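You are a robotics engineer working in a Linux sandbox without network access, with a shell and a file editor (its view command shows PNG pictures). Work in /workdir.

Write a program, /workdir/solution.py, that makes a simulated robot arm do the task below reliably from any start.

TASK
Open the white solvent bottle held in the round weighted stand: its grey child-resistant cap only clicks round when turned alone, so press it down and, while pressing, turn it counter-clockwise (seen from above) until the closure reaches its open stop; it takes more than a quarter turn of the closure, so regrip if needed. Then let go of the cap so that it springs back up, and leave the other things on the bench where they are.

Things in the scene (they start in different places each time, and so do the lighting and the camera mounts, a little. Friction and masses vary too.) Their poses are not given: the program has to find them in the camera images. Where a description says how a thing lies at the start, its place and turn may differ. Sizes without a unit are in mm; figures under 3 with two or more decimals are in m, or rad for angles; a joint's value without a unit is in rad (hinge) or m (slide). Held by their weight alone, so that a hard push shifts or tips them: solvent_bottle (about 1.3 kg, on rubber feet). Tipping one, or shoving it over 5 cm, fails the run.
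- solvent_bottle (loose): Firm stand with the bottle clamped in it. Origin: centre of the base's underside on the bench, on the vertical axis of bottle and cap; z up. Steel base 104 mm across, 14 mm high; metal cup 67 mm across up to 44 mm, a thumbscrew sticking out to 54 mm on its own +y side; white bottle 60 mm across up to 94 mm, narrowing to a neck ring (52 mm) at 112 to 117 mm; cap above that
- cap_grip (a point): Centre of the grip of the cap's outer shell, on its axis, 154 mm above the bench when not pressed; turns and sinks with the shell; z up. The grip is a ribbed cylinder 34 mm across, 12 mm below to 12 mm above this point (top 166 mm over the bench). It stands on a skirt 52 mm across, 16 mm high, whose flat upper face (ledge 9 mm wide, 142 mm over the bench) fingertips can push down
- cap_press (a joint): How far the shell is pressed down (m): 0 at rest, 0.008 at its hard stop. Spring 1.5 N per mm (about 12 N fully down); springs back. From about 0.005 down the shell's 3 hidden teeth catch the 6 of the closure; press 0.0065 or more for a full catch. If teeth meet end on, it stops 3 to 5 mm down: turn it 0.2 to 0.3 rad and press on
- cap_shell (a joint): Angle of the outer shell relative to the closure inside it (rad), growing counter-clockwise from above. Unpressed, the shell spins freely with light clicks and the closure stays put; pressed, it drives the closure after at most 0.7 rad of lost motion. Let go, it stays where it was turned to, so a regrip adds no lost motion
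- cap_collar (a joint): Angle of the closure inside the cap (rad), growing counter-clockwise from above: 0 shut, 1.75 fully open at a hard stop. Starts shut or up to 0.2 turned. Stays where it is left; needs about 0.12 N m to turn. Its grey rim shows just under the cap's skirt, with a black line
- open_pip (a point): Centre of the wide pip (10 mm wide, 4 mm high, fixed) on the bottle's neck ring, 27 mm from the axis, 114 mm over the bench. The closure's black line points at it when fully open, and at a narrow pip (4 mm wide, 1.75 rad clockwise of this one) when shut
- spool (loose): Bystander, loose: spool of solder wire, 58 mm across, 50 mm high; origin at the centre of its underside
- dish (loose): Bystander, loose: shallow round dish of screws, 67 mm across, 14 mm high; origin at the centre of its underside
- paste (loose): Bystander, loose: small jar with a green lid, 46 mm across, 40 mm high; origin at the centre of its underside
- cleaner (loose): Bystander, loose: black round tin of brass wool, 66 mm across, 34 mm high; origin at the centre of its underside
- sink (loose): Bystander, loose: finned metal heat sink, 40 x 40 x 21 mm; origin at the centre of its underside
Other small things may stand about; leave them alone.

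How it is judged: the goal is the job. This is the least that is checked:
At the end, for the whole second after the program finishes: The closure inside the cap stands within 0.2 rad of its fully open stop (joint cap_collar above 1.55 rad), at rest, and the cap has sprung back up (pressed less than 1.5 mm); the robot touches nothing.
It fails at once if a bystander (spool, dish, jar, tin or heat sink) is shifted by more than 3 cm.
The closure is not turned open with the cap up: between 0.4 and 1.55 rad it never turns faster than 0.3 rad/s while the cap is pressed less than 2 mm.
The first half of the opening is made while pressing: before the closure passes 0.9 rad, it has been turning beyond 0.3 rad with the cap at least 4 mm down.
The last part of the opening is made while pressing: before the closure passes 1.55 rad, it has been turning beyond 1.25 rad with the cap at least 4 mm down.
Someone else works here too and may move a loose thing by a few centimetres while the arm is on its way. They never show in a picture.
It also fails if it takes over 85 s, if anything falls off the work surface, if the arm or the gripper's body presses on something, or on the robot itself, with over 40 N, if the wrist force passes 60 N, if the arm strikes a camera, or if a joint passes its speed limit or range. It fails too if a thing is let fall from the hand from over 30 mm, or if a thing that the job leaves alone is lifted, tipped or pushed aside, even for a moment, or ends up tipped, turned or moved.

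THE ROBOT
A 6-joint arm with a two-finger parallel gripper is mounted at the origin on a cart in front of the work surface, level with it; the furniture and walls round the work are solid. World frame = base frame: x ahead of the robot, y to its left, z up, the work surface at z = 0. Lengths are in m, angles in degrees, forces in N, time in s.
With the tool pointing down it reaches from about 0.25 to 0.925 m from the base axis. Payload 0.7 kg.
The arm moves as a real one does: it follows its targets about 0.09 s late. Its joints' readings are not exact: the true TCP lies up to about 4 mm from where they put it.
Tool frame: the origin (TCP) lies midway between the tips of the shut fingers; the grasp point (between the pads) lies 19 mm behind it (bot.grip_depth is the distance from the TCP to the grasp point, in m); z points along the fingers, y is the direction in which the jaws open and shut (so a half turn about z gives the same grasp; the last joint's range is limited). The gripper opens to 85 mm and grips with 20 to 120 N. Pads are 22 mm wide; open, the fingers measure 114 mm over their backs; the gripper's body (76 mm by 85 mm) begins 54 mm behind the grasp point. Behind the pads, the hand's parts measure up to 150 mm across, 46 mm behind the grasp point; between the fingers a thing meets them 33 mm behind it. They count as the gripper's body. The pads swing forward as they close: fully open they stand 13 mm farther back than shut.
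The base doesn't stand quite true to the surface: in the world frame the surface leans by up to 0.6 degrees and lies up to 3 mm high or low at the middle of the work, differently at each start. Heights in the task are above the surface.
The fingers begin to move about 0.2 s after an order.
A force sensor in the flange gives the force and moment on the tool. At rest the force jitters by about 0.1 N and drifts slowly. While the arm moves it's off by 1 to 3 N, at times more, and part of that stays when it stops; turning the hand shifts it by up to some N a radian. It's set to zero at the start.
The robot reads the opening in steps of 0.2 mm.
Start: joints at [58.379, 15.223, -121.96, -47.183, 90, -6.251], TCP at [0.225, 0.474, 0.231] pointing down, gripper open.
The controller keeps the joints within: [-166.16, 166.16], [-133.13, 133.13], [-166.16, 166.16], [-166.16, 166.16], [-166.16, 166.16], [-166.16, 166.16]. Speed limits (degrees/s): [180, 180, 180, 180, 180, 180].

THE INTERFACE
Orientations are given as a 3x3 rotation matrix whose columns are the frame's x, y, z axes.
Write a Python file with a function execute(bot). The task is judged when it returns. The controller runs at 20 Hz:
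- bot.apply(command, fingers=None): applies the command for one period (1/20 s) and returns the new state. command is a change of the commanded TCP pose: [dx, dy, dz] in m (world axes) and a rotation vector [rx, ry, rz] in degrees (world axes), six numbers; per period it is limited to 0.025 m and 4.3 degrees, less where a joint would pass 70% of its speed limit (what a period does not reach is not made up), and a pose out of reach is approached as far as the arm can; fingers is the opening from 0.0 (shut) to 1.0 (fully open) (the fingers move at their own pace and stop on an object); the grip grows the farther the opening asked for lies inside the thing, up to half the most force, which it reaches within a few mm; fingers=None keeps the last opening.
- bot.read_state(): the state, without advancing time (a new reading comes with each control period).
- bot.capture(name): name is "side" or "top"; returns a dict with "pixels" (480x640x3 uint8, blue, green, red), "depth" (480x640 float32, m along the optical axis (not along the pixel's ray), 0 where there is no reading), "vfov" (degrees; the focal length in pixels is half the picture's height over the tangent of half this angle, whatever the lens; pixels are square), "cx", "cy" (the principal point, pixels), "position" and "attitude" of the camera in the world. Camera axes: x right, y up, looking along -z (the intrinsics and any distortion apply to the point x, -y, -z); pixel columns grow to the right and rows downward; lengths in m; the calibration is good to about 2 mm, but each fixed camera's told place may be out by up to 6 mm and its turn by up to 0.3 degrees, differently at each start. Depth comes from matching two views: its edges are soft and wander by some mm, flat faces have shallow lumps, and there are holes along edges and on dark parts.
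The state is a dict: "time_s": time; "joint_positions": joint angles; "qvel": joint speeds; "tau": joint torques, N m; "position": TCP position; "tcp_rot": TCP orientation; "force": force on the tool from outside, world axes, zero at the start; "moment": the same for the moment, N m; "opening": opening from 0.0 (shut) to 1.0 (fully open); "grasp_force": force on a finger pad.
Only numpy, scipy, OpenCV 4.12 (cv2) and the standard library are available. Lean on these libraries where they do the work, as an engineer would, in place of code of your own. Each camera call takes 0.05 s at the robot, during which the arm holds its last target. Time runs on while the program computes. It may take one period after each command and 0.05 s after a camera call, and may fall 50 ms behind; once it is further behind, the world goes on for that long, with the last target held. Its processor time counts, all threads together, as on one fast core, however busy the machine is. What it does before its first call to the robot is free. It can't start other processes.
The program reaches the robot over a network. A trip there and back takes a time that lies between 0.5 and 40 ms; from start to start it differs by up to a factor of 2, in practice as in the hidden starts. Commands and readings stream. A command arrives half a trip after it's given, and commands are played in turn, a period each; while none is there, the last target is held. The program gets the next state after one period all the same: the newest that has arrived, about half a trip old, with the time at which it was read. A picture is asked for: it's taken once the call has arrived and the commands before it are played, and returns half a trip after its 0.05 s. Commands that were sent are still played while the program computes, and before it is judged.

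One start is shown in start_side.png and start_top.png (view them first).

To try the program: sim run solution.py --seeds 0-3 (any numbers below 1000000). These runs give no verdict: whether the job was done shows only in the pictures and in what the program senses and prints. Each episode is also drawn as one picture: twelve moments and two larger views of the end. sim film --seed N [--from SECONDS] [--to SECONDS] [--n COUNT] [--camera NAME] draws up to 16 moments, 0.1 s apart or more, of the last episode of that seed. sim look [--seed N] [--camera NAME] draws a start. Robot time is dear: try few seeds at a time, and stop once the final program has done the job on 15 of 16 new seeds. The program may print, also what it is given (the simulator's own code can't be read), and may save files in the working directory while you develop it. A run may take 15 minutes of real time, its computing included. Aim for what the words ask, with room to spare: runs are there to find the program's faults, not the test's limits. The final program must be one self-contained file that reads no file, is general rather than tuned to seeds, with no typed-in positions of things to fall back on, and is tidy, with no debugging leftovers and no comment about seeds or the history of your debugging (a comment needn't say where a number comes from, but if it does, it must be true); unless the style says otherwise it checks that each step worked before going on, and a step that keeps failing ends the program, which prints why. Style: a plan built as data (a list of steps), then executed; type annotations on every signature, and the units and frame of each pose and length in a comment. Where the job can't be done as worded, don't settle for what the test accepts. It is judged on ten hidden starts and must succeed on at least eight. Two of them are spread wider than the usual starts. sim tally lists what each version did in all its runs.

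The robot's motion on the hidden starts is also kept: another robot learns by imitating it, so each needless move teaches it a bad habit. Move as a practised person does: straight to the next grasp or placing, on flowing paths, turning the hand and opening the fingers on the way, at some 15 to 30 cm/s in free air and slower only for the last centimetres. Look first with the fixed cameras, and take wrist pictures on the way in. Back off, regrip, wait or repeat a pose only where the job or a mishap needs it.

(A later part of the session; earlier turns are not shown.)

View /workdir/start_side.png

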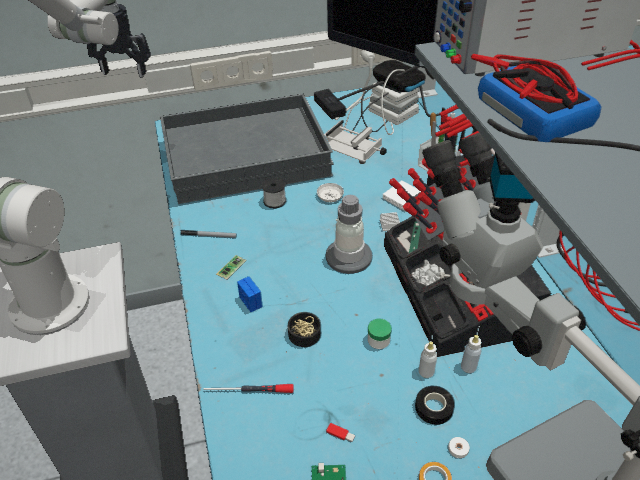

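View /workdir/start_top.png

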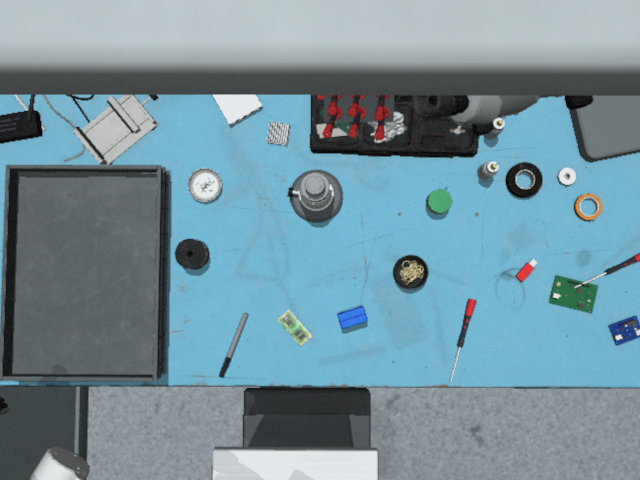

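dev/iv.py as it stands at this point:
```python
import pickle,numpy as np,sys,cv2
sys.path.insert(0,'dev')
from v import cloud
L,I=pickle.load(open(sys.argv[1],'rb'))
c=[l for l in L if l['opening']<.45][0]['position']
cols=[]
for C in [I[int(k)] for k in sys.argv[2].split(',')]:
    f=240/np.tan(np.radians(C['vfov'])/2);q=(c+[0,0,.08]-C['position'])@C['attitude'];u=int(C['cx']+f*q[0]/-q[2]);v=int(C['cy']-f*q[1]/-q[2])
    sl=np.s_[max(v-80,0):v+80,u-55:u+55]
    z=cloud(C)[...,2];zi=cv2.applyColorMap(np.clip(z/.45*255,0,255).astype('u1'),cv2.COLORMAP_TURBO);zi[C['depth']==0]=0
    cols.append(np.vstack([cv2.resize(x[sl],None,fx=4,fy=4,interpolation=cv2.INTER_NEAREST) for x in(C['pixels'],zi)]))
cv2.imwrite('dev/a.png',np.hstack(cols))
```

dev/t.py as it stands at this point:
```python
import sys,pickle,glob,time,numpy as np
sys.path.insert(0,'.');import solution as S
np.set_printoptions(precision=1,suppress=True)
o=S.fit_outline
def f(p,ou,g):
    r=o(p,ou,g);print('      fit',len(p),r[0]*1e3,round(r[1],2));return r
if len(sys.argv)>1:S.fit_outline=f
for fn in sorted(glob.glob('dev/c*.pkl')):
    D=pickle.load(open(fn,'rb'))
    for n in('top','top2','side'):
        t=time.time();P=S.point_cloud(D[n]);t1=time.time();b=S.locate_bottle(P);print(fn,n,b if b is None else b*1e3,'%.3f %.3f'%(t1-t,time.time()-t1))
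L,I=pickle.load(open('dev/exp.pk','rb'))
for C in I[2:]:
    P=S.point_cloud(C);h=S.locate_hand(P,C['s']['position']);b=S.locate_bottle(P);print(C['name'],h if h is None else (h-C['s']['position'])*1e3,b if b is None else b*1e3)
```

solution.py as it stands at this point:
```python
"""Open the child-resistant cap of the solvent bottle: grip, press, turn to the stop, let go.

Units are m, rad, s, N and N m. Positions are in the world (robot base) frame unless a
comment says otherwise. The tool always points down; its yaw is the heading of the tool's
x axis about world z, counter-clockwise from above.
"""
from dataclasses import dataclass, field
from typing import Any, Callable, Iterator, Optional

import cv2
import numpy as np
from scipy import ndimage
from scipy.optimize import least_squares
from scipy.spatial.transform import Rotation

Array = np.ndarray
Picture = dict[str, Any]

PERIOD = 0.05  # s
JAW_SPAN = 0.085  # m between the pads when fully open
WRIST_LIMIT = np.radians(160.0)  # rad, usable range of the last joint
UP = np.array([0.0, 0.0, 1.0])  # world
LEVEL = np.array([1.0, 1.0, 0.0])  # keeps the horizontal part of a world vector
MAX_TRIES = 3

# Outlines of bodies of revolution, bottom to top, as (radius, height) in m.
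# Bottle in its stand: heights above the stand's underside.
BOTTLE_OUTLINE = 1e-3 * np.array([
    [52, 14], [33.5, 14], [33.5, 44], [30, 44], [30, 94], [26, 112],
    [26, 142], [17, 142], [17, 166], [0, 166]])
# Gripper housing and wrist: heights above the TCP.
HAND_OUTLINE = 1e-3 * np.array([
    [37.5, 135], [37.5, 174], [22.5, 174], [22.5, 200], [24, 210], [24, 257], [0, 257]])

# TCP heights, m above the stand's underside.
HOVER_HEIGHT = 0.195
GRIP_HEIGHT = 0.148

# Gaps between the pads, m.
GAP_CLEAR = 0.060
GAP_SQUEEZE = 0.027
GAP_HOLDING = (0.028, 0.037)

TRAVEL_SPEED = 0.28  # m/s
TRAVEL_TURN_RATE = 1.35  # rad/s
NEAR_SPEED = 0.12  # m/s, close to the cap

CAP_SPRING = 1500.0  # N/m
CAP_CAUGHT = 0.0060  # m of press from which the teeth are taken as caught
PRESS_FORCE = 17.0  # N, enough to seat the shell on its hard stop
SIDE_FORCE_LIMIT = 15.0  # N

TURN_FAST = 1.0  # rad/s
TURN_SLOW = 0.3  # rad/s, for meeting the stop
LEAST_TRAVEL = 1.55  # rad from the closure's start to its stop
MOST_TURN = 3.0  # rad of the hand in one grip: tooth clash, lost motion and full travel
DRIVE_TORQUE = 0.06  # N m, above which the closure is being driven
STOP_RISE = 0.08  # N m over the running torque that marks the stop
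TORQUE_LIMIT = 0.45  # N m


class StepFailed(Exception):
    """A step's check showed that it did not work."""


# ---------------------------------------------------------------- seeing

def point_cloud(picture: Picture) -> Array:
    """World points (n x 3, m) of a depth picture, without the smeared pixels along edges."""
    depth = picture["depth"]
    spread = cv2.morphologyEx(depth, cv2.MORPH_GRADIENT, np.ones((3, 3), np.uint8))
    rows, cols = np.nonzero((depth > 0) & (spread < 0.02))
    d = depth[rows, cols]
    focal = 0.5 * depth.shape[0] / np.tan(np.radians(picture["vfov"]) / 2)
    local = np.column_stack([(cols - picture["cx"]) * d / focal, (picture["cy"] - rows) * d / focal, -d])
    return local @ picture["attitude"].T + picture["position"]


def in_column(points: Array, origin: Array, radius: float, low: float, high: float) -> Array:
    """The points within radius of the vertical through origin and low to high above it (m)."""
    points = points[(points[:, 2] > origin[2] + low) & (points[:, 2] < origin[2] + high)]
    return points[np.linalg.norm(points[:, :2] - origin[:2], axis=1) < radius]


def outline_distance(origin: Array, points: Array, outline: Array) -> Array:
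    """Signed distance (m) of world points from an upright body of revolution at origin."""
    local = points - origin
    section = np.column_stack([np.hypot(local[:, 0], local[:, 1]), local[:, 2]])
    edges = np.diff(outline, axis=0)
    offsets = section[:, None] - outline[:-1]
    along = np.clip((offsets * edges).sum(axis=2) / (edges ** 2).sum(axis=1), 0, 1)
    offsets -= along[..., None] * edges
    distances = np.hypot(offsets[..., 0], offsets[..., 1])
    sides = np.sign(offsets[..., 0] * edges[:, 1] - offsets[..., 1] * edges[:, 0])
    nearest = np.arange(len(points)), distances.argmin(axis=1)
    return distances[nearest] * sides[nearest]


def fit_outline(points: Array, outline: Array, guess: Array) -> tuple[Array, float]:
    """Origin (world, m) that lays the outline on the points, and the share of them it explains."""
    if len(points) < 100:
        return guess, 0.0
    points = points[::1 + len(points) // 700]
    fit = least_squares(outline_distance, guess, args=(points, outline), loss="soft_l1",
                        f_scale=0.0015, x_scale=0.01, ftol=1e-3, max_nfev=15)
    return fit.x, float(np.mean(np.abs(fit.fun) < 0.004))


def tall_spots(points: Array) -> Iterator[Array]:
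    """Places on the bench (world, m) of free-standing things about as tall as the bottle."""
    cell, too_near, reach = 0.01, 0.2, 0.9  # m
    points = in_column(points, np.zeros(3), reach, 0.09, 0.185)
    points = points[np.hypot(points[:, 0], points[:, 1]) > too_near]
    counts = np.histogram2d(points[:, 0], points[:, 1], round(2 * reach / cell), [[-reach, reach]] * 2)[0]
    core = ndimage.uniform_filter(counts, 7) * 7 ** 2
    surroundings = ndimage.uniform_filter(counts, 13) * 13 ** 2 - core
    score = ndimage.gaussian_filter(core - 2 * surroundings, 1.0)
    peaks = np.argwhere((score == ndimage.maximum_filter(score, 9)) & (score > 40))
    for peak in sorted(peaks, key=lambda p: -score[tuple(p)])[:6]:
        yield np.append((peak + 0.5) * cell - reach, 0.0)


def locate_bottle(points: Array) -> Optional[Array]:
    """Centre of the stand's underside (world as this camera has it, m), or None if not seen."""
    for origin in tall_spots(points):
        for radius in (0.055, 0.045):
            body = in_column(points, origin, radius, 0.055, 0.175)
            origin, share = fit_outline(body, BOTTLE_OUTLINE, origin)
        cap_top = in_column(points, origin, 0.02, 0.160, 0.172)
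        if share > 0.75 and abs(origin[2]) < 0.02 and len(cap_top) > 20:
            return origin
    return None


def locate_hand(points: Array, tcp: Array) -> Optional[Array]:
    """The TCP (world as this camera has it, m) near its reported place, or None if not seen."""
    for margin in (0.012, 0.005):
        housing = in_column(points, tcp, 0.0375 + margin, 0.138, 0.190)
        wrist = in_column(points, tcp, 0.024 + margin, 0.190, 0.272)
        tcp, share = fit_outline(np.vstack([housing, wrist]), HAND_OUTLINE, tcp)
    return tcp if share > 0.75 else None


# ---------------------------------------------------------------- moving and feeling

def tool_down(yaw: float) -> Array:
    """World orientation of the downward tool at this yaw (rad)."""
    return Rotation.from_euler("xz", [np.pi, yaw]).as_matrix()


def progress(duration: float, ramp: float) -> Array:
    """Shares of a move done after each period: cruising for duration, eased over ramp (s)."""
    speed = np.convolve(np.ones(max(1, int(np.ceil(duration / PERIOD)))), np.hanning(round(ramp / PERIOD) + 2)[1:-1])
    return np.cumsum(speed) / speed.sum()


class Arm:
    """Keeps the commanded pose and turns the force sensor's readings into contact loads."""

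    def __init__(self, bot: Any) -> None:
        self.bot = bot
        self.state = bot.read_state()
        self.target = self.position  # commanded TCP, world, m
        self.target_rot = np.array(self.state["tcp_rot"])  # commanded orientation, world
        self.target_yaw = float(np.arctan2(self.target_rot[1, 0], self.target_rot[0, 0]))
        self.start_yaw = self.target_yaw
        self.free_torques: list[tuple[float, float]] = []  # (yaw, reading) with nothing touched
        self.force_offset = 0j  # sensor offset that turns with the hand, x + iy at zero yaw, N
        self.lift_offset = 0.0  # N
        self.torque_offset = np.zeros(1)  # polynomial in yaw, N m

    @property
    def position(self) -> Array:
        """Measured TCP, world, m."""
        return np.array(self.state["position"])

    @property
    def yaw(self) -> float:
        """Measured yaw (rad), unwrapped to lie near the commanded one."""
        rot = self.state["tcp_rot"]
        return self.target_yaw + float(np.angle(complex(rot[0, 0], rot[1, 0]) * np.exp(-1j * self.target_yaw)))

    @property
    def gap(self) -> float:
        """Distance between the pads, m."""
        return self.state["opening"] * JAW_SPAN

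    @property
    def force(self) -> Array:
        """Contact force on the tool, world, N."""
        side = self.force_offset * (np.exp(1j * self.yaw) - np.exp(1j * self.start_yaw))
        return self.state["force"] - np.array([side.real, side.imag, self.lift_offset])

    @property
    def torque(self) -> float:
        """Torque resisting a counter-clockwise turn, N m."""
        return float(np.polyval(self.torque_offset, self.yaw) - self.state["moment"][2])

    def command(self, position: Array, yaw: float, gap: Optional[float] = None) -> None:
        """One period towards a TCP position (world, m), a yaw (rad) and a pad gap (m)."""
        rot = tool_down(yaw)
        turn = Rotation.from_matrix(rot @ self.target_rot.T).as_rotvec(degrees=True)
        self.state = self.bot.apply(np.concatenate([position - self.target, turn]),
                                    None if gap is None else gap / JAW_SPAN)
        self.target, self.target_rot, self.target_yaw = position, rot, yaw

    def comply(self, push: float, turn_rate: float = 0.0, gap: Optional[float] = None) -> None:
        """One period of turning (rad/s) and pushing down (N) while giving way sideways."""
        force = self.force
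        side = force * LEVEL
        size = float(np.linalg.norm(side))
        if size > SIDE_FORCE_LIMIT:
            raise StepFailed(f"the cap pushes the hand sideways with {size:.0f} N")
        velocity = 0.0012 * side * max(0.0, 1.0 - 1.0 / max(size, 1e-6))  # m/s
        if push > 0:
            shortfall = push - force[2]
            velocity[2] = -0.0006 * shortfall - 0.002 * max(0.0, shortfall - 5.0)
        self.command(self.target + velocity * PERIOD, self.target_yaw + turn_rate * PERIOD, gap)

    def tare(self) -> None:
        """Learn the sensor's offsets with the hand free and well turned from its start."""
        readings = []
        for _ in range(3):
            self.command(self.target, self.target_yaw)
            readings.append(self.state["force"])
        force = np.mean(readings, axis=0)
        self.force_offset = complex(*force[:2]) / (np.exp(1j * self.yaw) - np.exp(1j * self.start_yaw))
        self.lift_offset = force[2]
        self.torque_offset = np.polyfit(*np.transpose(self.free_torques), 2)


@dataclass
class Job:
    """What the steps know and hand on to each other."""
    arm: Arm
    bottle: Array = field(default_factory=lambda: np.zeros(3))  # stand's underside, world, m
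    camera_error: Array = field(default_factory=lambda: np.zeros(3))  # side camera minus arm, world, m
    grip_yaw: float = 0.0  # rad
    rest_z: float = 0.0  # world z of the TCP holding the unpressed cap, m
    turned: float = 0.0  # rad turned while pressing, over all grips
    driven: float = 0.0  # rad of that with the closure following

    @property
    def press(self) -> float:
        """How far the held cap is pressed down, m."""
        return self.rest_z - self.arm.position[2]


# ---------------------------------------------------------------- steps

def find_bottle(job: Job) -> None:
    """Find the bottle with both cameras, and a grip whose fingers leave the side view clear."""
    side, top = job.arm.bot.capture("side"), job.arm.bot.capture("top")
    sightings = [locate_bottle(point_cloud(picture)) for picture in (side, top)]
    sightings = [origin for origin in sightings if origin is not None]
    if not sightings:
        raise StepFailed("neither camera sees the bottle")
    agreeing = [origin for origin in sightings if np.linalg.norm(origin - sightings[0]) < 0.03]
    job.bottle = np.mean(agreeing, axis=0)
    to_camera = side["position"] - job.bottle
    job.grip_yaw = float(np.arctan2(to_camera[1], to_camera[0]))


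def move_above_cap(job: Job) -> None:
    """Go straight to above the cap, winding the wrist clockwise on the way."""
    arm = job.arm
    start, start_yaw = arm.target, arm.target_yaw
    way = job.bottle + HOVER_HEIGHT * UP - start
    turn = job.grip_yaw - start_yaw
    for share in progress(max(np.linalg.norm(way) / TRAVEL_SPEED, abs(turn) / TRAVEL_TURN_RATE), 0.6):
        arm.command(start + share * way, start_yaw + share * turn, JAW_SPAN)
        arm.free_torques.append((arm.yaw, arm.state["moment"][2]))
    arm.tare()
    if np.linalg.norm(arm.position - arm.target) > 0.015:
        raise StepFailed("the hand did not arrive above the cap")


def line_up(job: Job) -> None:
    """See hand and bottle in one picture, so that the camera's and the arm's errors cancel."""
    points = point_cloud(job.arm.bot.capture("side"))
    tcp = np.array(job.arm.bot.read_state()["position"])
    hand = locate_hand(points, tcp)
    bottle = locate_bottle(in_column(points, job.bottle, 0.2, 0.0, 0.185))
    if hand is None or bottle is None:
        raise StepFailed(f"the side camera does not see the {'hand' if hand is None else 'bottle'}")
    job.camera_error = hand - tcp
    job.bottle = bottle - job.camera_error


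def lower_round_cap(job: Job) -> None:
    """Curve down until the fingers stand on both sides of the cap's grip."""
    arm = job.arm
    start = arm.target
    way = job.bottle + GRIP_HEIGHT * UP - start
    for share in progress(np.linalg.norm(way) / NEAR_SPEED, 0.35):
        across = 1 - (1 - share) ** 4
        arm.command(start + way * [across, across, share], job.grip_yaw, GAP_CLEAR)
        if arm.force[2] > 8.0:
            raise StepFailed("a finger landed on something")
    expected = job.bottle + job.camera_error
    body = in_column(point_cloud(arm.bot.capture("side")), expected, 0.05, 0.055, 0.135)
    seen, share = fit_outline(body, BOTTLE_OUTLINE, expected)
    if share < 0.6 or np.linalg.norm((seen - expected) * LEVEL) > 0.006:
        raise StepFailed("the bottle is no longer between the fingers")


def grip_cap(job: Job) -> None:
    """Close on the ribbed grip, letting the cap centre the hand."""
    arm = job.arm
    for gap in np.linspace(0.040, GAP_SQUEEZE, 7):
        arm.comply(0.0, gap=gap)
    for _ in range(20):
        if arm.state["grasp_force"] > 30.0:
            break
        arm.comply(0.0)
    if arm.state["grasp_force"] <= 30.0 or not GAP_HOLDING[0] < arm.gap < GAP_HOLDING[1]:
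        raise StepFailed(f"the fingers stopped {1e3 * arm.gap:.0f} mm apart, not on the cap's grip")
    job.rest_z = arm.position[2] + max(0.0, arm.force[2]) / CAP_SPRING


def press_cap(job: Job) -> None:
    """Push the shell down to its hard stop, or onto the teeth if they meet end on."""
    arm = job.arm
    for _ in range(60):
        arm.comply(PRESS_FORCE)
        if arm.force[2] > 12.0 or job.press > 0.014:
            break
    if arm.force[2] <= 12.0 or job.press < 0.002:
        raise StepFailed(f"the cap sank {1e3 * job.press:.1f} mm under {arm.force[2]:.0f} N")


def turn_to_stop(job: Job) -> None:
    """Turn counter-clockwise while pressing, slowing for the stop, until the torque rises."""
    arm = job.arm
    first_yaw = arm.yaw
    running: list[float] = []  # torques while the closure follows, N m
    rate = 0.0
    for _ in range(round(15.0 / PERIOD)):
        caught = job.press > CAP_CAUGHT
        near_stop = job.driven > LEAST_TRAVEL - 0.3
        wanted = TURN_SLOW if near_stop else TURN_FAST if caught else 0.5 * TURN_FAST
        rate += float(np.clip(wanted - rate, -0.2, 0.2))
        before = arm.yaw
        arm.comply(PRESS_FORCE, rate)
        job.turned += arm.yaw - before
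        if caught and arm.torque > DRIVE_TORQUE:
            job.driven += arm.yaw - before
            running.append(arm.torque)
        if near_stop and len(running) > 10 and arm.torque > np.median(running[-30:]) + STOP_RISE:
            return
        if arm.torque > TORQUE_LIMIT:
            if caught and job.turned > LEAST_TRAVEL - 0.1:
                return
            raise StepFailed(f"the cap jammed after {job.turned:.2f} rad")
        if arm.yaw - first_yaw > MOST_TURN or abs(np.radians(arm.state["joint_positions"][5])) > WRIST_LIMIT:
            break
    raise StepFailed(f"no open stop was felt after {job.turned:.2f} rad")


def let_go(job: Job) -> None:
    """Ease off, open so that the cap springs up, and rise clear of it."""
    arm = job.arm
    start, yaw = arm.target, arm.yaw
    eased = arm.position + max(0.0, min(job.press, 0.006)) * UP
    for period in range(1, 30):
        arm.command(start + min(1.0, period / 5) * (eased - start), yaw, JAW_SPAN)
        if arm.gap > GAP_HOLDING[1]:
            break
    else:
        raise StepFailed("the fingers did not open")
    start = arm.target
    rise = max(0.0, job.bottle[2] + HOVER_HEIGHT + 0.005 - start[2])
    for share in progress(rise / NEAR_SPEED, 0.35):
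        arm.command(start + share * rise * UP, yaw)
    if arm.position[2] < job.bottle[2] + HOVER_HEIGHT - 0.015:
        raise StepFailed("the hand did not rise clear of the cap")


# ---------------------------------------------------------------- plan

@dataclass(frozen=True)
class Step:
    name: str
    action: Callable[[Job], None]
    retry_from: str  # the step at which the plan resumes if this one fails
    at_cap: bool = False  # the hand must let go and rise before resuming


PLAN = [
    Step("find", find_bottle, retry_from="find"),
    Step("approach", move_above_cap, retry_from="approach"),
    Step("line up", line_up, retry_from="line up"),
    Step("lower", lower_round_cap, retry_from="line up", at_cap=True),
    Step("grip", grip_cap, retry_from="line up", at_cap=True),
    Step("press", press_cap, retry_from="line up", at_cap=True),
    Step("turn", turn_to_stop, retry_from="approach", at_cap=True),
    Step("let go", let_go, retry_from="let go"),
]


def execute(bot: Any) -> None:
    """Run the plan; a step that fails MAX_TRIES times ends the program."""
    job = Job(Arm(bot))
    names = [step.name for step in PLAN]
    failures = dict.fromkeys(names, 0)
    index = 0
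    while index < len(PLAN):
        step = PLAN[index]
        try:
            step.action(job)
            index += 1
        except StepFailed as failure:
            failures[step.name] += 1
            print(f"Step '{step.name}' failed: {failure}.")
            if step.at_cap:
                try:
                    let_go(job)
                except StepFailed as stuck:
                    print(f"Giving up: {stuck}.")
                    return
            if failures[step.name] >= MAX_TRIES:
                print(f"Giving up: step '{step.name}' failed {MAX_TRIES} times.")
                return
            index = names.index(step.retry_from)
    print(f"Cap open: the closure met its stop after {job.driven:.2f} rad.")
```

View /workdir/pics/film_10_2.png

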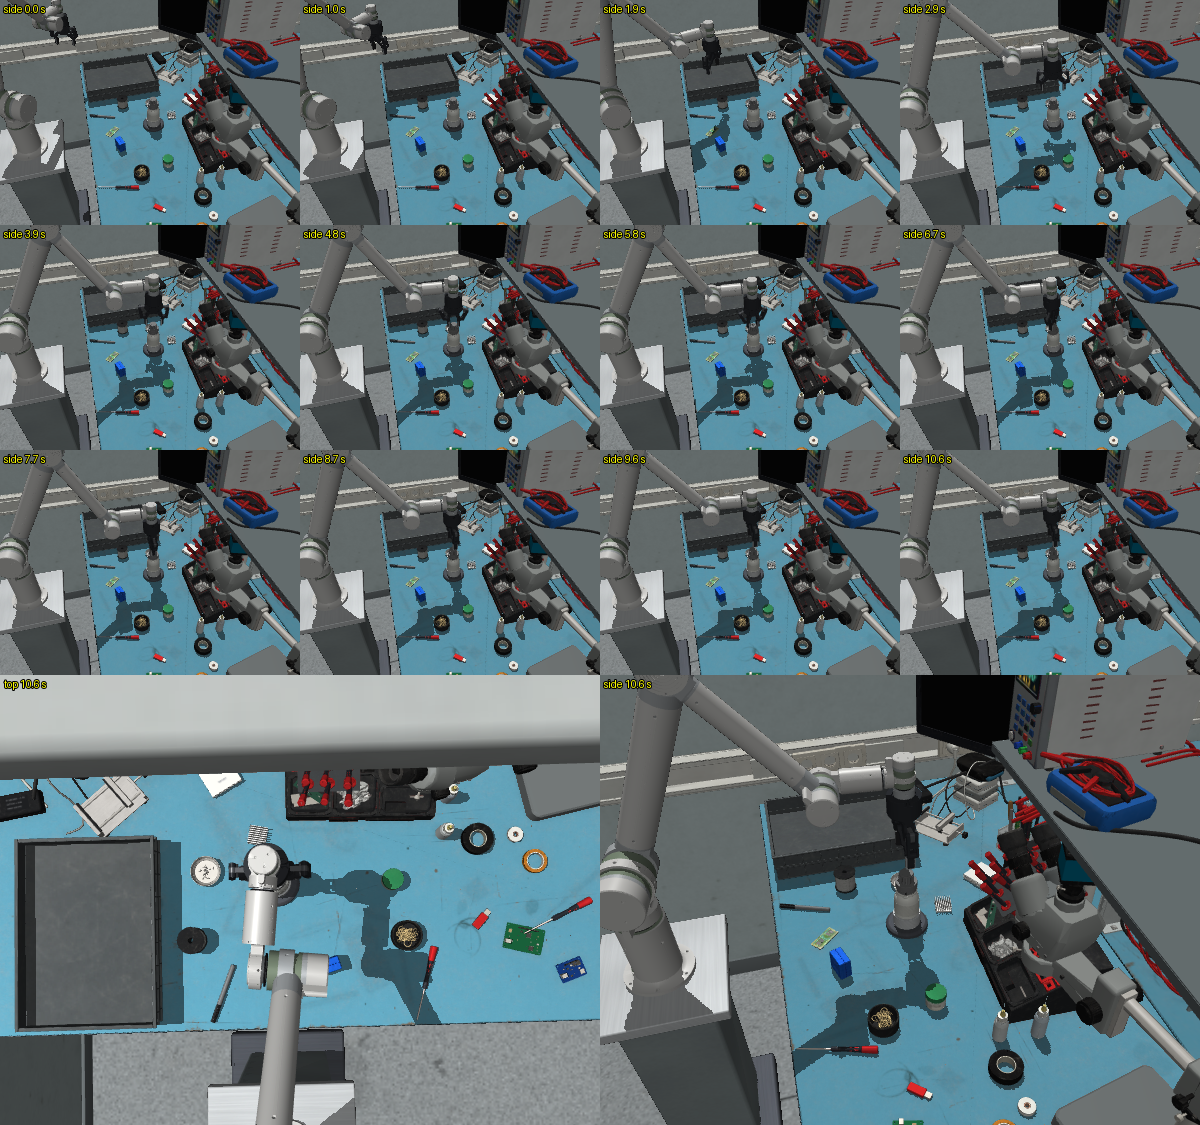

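```bash
cd /workdir; cat > dev/n.py <<'E'
import sys,pickle,glob,numpy as np
sys.path.insert(0,'.');import solution as S
np.set_printoptions(precision=1,suppress=True)
for fn in sorted(glob.glob('dev/r_*.pk')):
    L,I=pickle.load(open(fn,'rb'));print(fn)
    for k,C in enumerate(I):
        if C['name']=='top':continue
        P=S.point_cloud(C);b=S.locate_bottle(P);p=C['s']['position']
        h=S.locate_hand(P,p) if k>1 else None
        print('  ',k,b*1e3 if b is not None else None,(h-p)*1e3 if h is not None else None,(b-h+p)*1e3 if h is not None and b is not None else '')
    T=[l for l in L if l['tag']=='turn'];print('   turn mean',np.mean([l['position'] for l in T[10:]],0)*1e3,np.mean([l['F'] for l in T[10:]],0))
E
python3 dev/n.py; python3 dev/iv.py dev/r_589_2.pk 0,2,3,4
```

View /workdir/dev/a.png

```text
dev/r_525_-127.pk
   0 [ 523.2 -125.6   -0.4] None 
   2 [ 524.1 -125.2   -0.2] [-0.9  1.4 -1.9] [ 525.  -126.6    1.7]
   3 [ 524.1 -125.6   -0.5] [-0.7  0.5 -1.4] [ 524.8 -126.1    0.9]
   4 [ 523.2 -125.2   -0. ] [-0.5  1.6 -1.7] [ 523.7 -126.8    1.7]
   turn mean [ 525.1 -126.9  142.1] [-0.3  1.4 16. ]
dev/r_540_-9.pk
   0 [544.7 -12.2  -4.7] None 
   2 [545.5 -11.6  -5.1] [ 5.9 -2.4 -3. ] [539.6  -9.2  -2.1]
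   3 [545.  -12.   -3.5] [ 5.1 -1.6 -2.8] [539.8 -10.4  -0.8]
   4 [546.1 -11.7  -4.5] [ 5.9 -2.4 -3.7] [540.1  -9.3  -0.8]
   turn mean [540.2  -8.6 138.3] [-1.   2.4 17.5]
dev/r_589_2.pk
   0 [591.7   5.4   2. ] None 
   2 [591.7   5.1   2.3] [2.7 3.6 4. ] [589.    1.5  -1.8]
   3 [592.2   5.3   2.5] [5.2 2.7 3.9] [587.    2.6  -1.4]
   4 [592.6   5.2   2.7] [2.7 3.2 3. ] [589.8   2.   -0.3]
   turn mean [584.3   1.9 139.5] [-1.7 -2.1 18.1]
```

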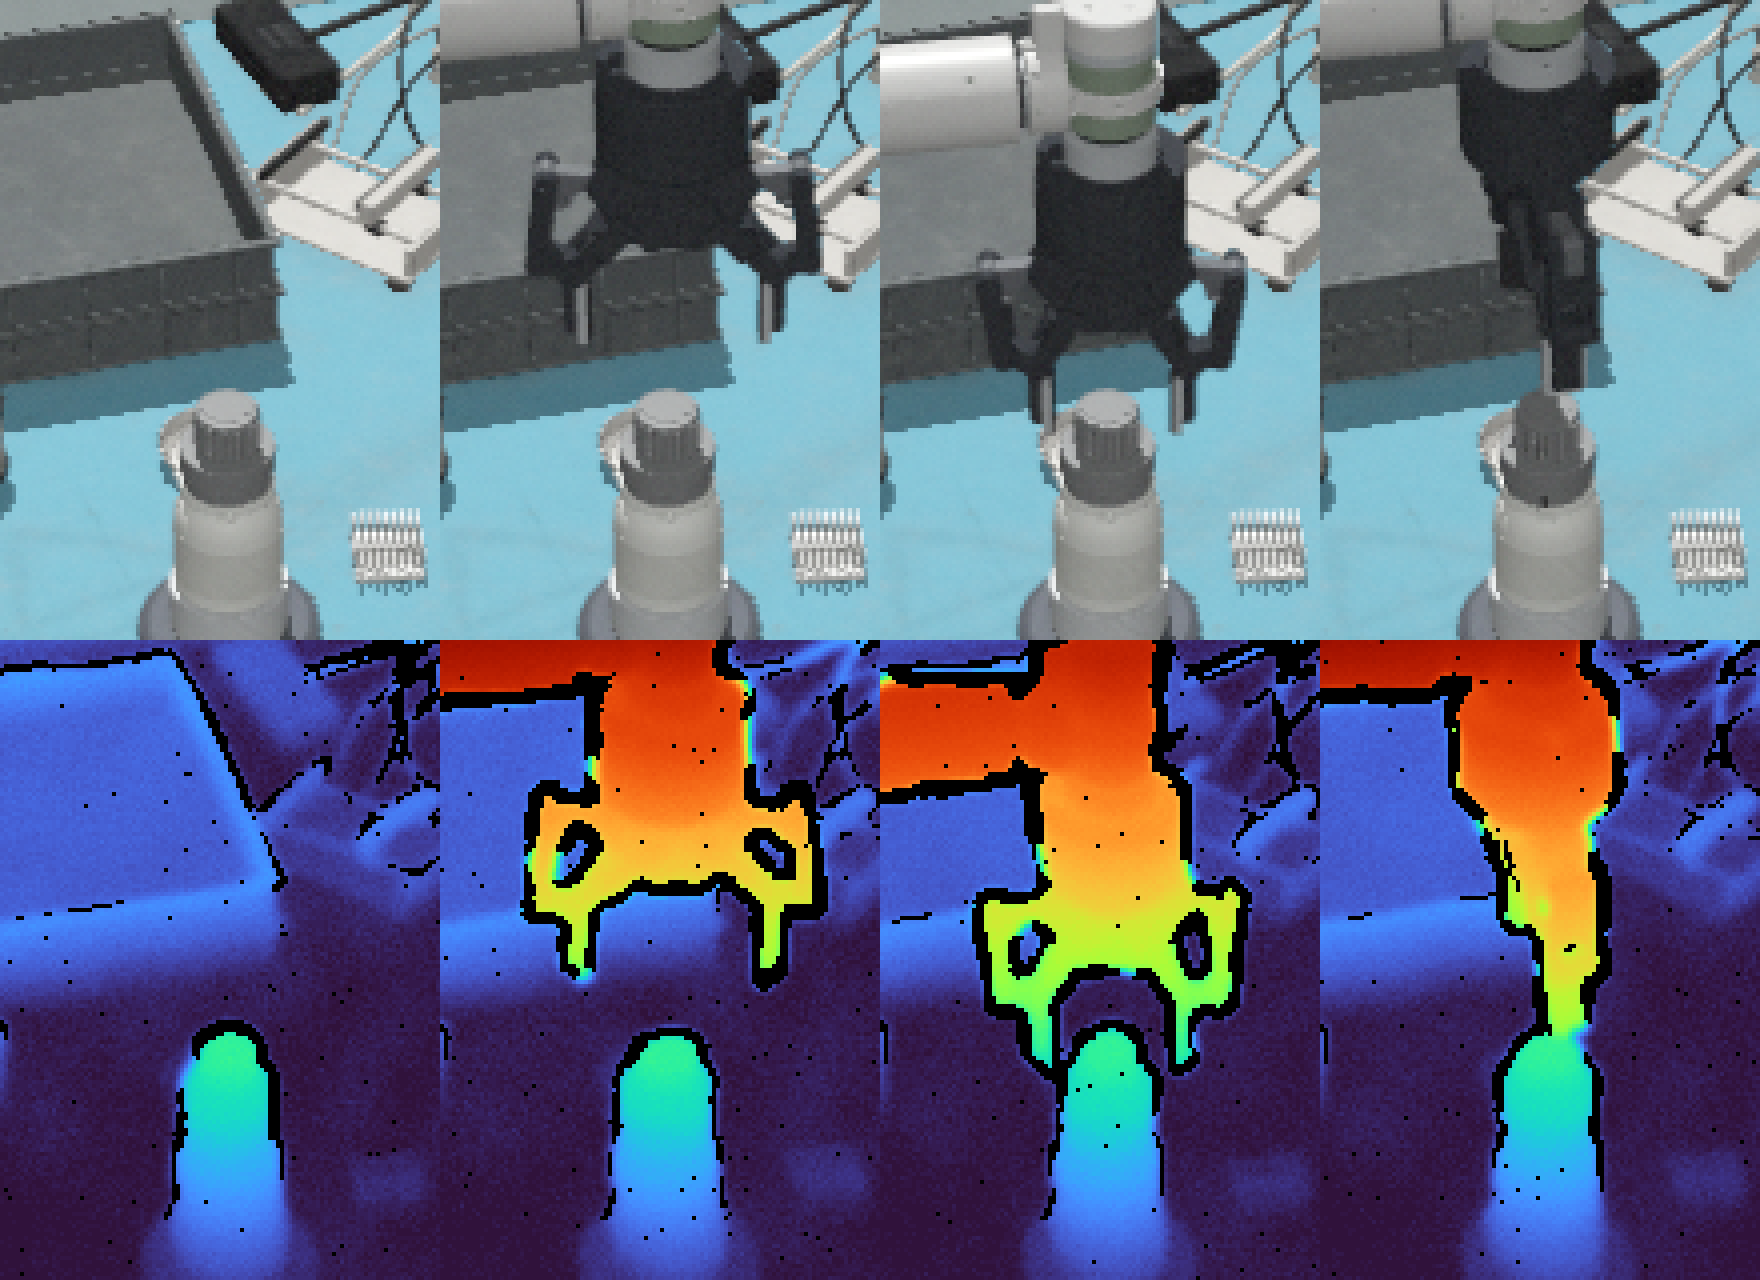

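```bash
cd /workdir; python3 - <<'E'
s=open('solution.py').read()
s=s.replace('''def point_cloud(picture''','''def focal_length(picture: Picture) -> float:
    """Focal length, pixels."""
    return 0.5 * picture["depth"].shape[0] / np.tan(np.radians(picture["vfov"]) / 2)


def point_cloud(picture''')
s=s.replace('''    focal = 0.5 * depth.shape[0] / np.tan(np.radians(picture["vfov"]) / 2)
''','''    focal = focal_length(picture)
''')
s=s.replace('''# ---------------------------------------------------------------- moving''','''def centre_on_edges(picture: Picture, origin: Array, half_width: float, low: float, high: float) -> Array:
    """Shift origin (world, m) across the view onto the upright mirror axis of the colour edges.

    Colour edges are sharper than depth edges. They are taken within half_width of origin
    and from low to high above it (m).
    """
    step, search = 0.0005, 10  # m, and steps to either side
    across = np.cross(origin - picture["position"], UP)
    across /= np.linalg.norm(across)
    half = round(half_width / step)
    u, h = np.meshgrid(step * np.arange(-half, half + 1), np.arange(low, high, 0.002))
    local = (origin + u[..., None] * across + h[..., None] * UP - picture["position"]) @ picture["attitude"]
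    scale = focal_length(picture) / -local[..., 2]
    pixels = np.dstack([picture["cx"] + scale * local[..., 0], picture["cy"] - scale * local[..., 1]])
    patch = cv2.remap(picture["pixels"].astype(np.float32), pixels.astype(np.float32), None, cv2.INTER_CUBIC)
    edges = np.sqrt(np.linalg.norm(ndimage.gaussian_filter1d(patch, 2.0, axis=1, order=1), axis=2))
    edges -= edges.mean(axis=1, keepdims=True)
    # Entry k of a row's convolution with itself scores a mirror axis at column k / 2.
    symmetry = sum(np.convolve(row, row) for row in edges)[2 * (half - search):2 * (half + search) + 1]
    best = int(np.argmax(symmetry))
    if best in (0, len(symmetry) - 1):
        return origin
    return origin + (best / 2 - search) * step * across


# ---------------------------------------------------------------- moving''')
open('solution.py','w').write(s)
E
cat > dev/n.py <<'E'
import sys,pickle,glob,numpy as np
sys.path.insert(0,'.');import solution as S
np.set_printoptions(precision=1,suppress=True)
for fn in sorted(glob.glob('dev/r_*.pk'))+['dev/exp.pk']:
    L,I=pickle.load(open(fn,'rb'));print(fn)
    for k,C in enumerate(I[:5]):
        if C['name']=='top':continue
        P=S.point_cloud(C);b=S.locate_bottle(P);p=C['s']['position']
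        b2=S.centre_on_edges(C,b,.04,.06,.166);b3=S.centre_on_edges(C,b,.04,.06,.135)
        o=[k,b*1e3,'%.1f %.1f'%(b2[0]*1e3,b3[0]*1e3)]
        if k>1:
            h=S.locate_hand(P,p);h2=S.centre_on_edges(C,h,.08,.015,.11);h3=S.centre_on_edges(C,h,.08,.015,.19)
            o+=[(h-p)*1e3,'%.1f %.1f'%((h2-p)[0]*1e3,(h3-p)[0]*1e3),(b-h+p)*1e3,(b2-h2+p)*1e3]
        print('  ',*o)
E
python3 dev/n.py
```

```text
dev/r_525_-127.pk
   0 [ 523.2 -125.6   -0.4] 523.9 523.9
   2 [ 524.1 -125.2   -0.2] 524.1 524.1 [-0.9  1.4 -1.9] -0.9 -0.9 [ 525.  -126.6    1.7] [ 525.  -126.6    1.7]
   3 [ 524.1 -125.6   -0.5] 524.1 523.9 [-0.7  0.5 -1.4] -0.7 -0.7 [ 524.8 -126.1    0.9] [ 524.8 -126.1    0.9]
   4 [ 523.2 -125.2   -0. ] 523.9 523.9 [-0.5  1.6 -1.7] 1.9 2.1 [ 523.7 -126.8    1.7] [ 522.  -126.4    1.7]
dev/r_540_-9.pk
   0 [544.7 -12.2  -4.7] 544.5 544.5
   2 [545.5 -11.6  -5.1] 544.8 544.8 [ 5.9 -2.4 -3. ] 5.2 5.2 [539.6  -9.2  -2.1] [539.6  -9.2  -2.1]
   3 [545.  -12.   -3.5] 545.0 544.7 [ 5.1 -1.6 -2.8] 5.9 5.9 [539.8 -10.4  -0.8] [539.1 -10.3  -0.8]
   4 [546.1 -11.7  -4.5] 544.6 544.6 [ 5.9 -2.4 -3.7] 5.9 5.9 [540.1  -9.3  -0.8] [538.7  -9.   -0.8]
dev/r_589_2.pk
   0 [591.7   5.4   2. ] 591.3 591.3
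   2 [591.7   5.1   2.3] 591.0 591.3 [2.7 3.6 4. ] 3.9 3.7 [589.    1.5  -1.8] [587.1   2.   -1.8]
   3 [592.2   5.3   2.5] 591.2 591.2 [5.2 2.7 3.9] 4.4 4.4 [587.    2.6  -1.4] [586.8   2.6  -1.4]
   4 [592.6   5.2   2.7] 591.1 591.4 [2.7 3.2 3. ] 4.4 3.7 [589.8   2.   -0.3] [586.7   2.8  -0.3]
dev/exp.pk
   1 [ 523.7 -124.9   -0. ] 524.2 524.2
   2 [ 523.3 -125.6    0.4] 524.0 523.7 [-0.7  0.9 -1.7] -0.7 -0.7 [ 524.  -126.5    2.1] [ 524.7 -126.7    2.1]
   4 [ 524.1 -125.7    0.8] 523.9 523.9 [ 0.4  1.1 -1.7] -0.9 -0.6 [ 523.8 -126.8    2.5] [ 524.8 -127.     2.5]
```

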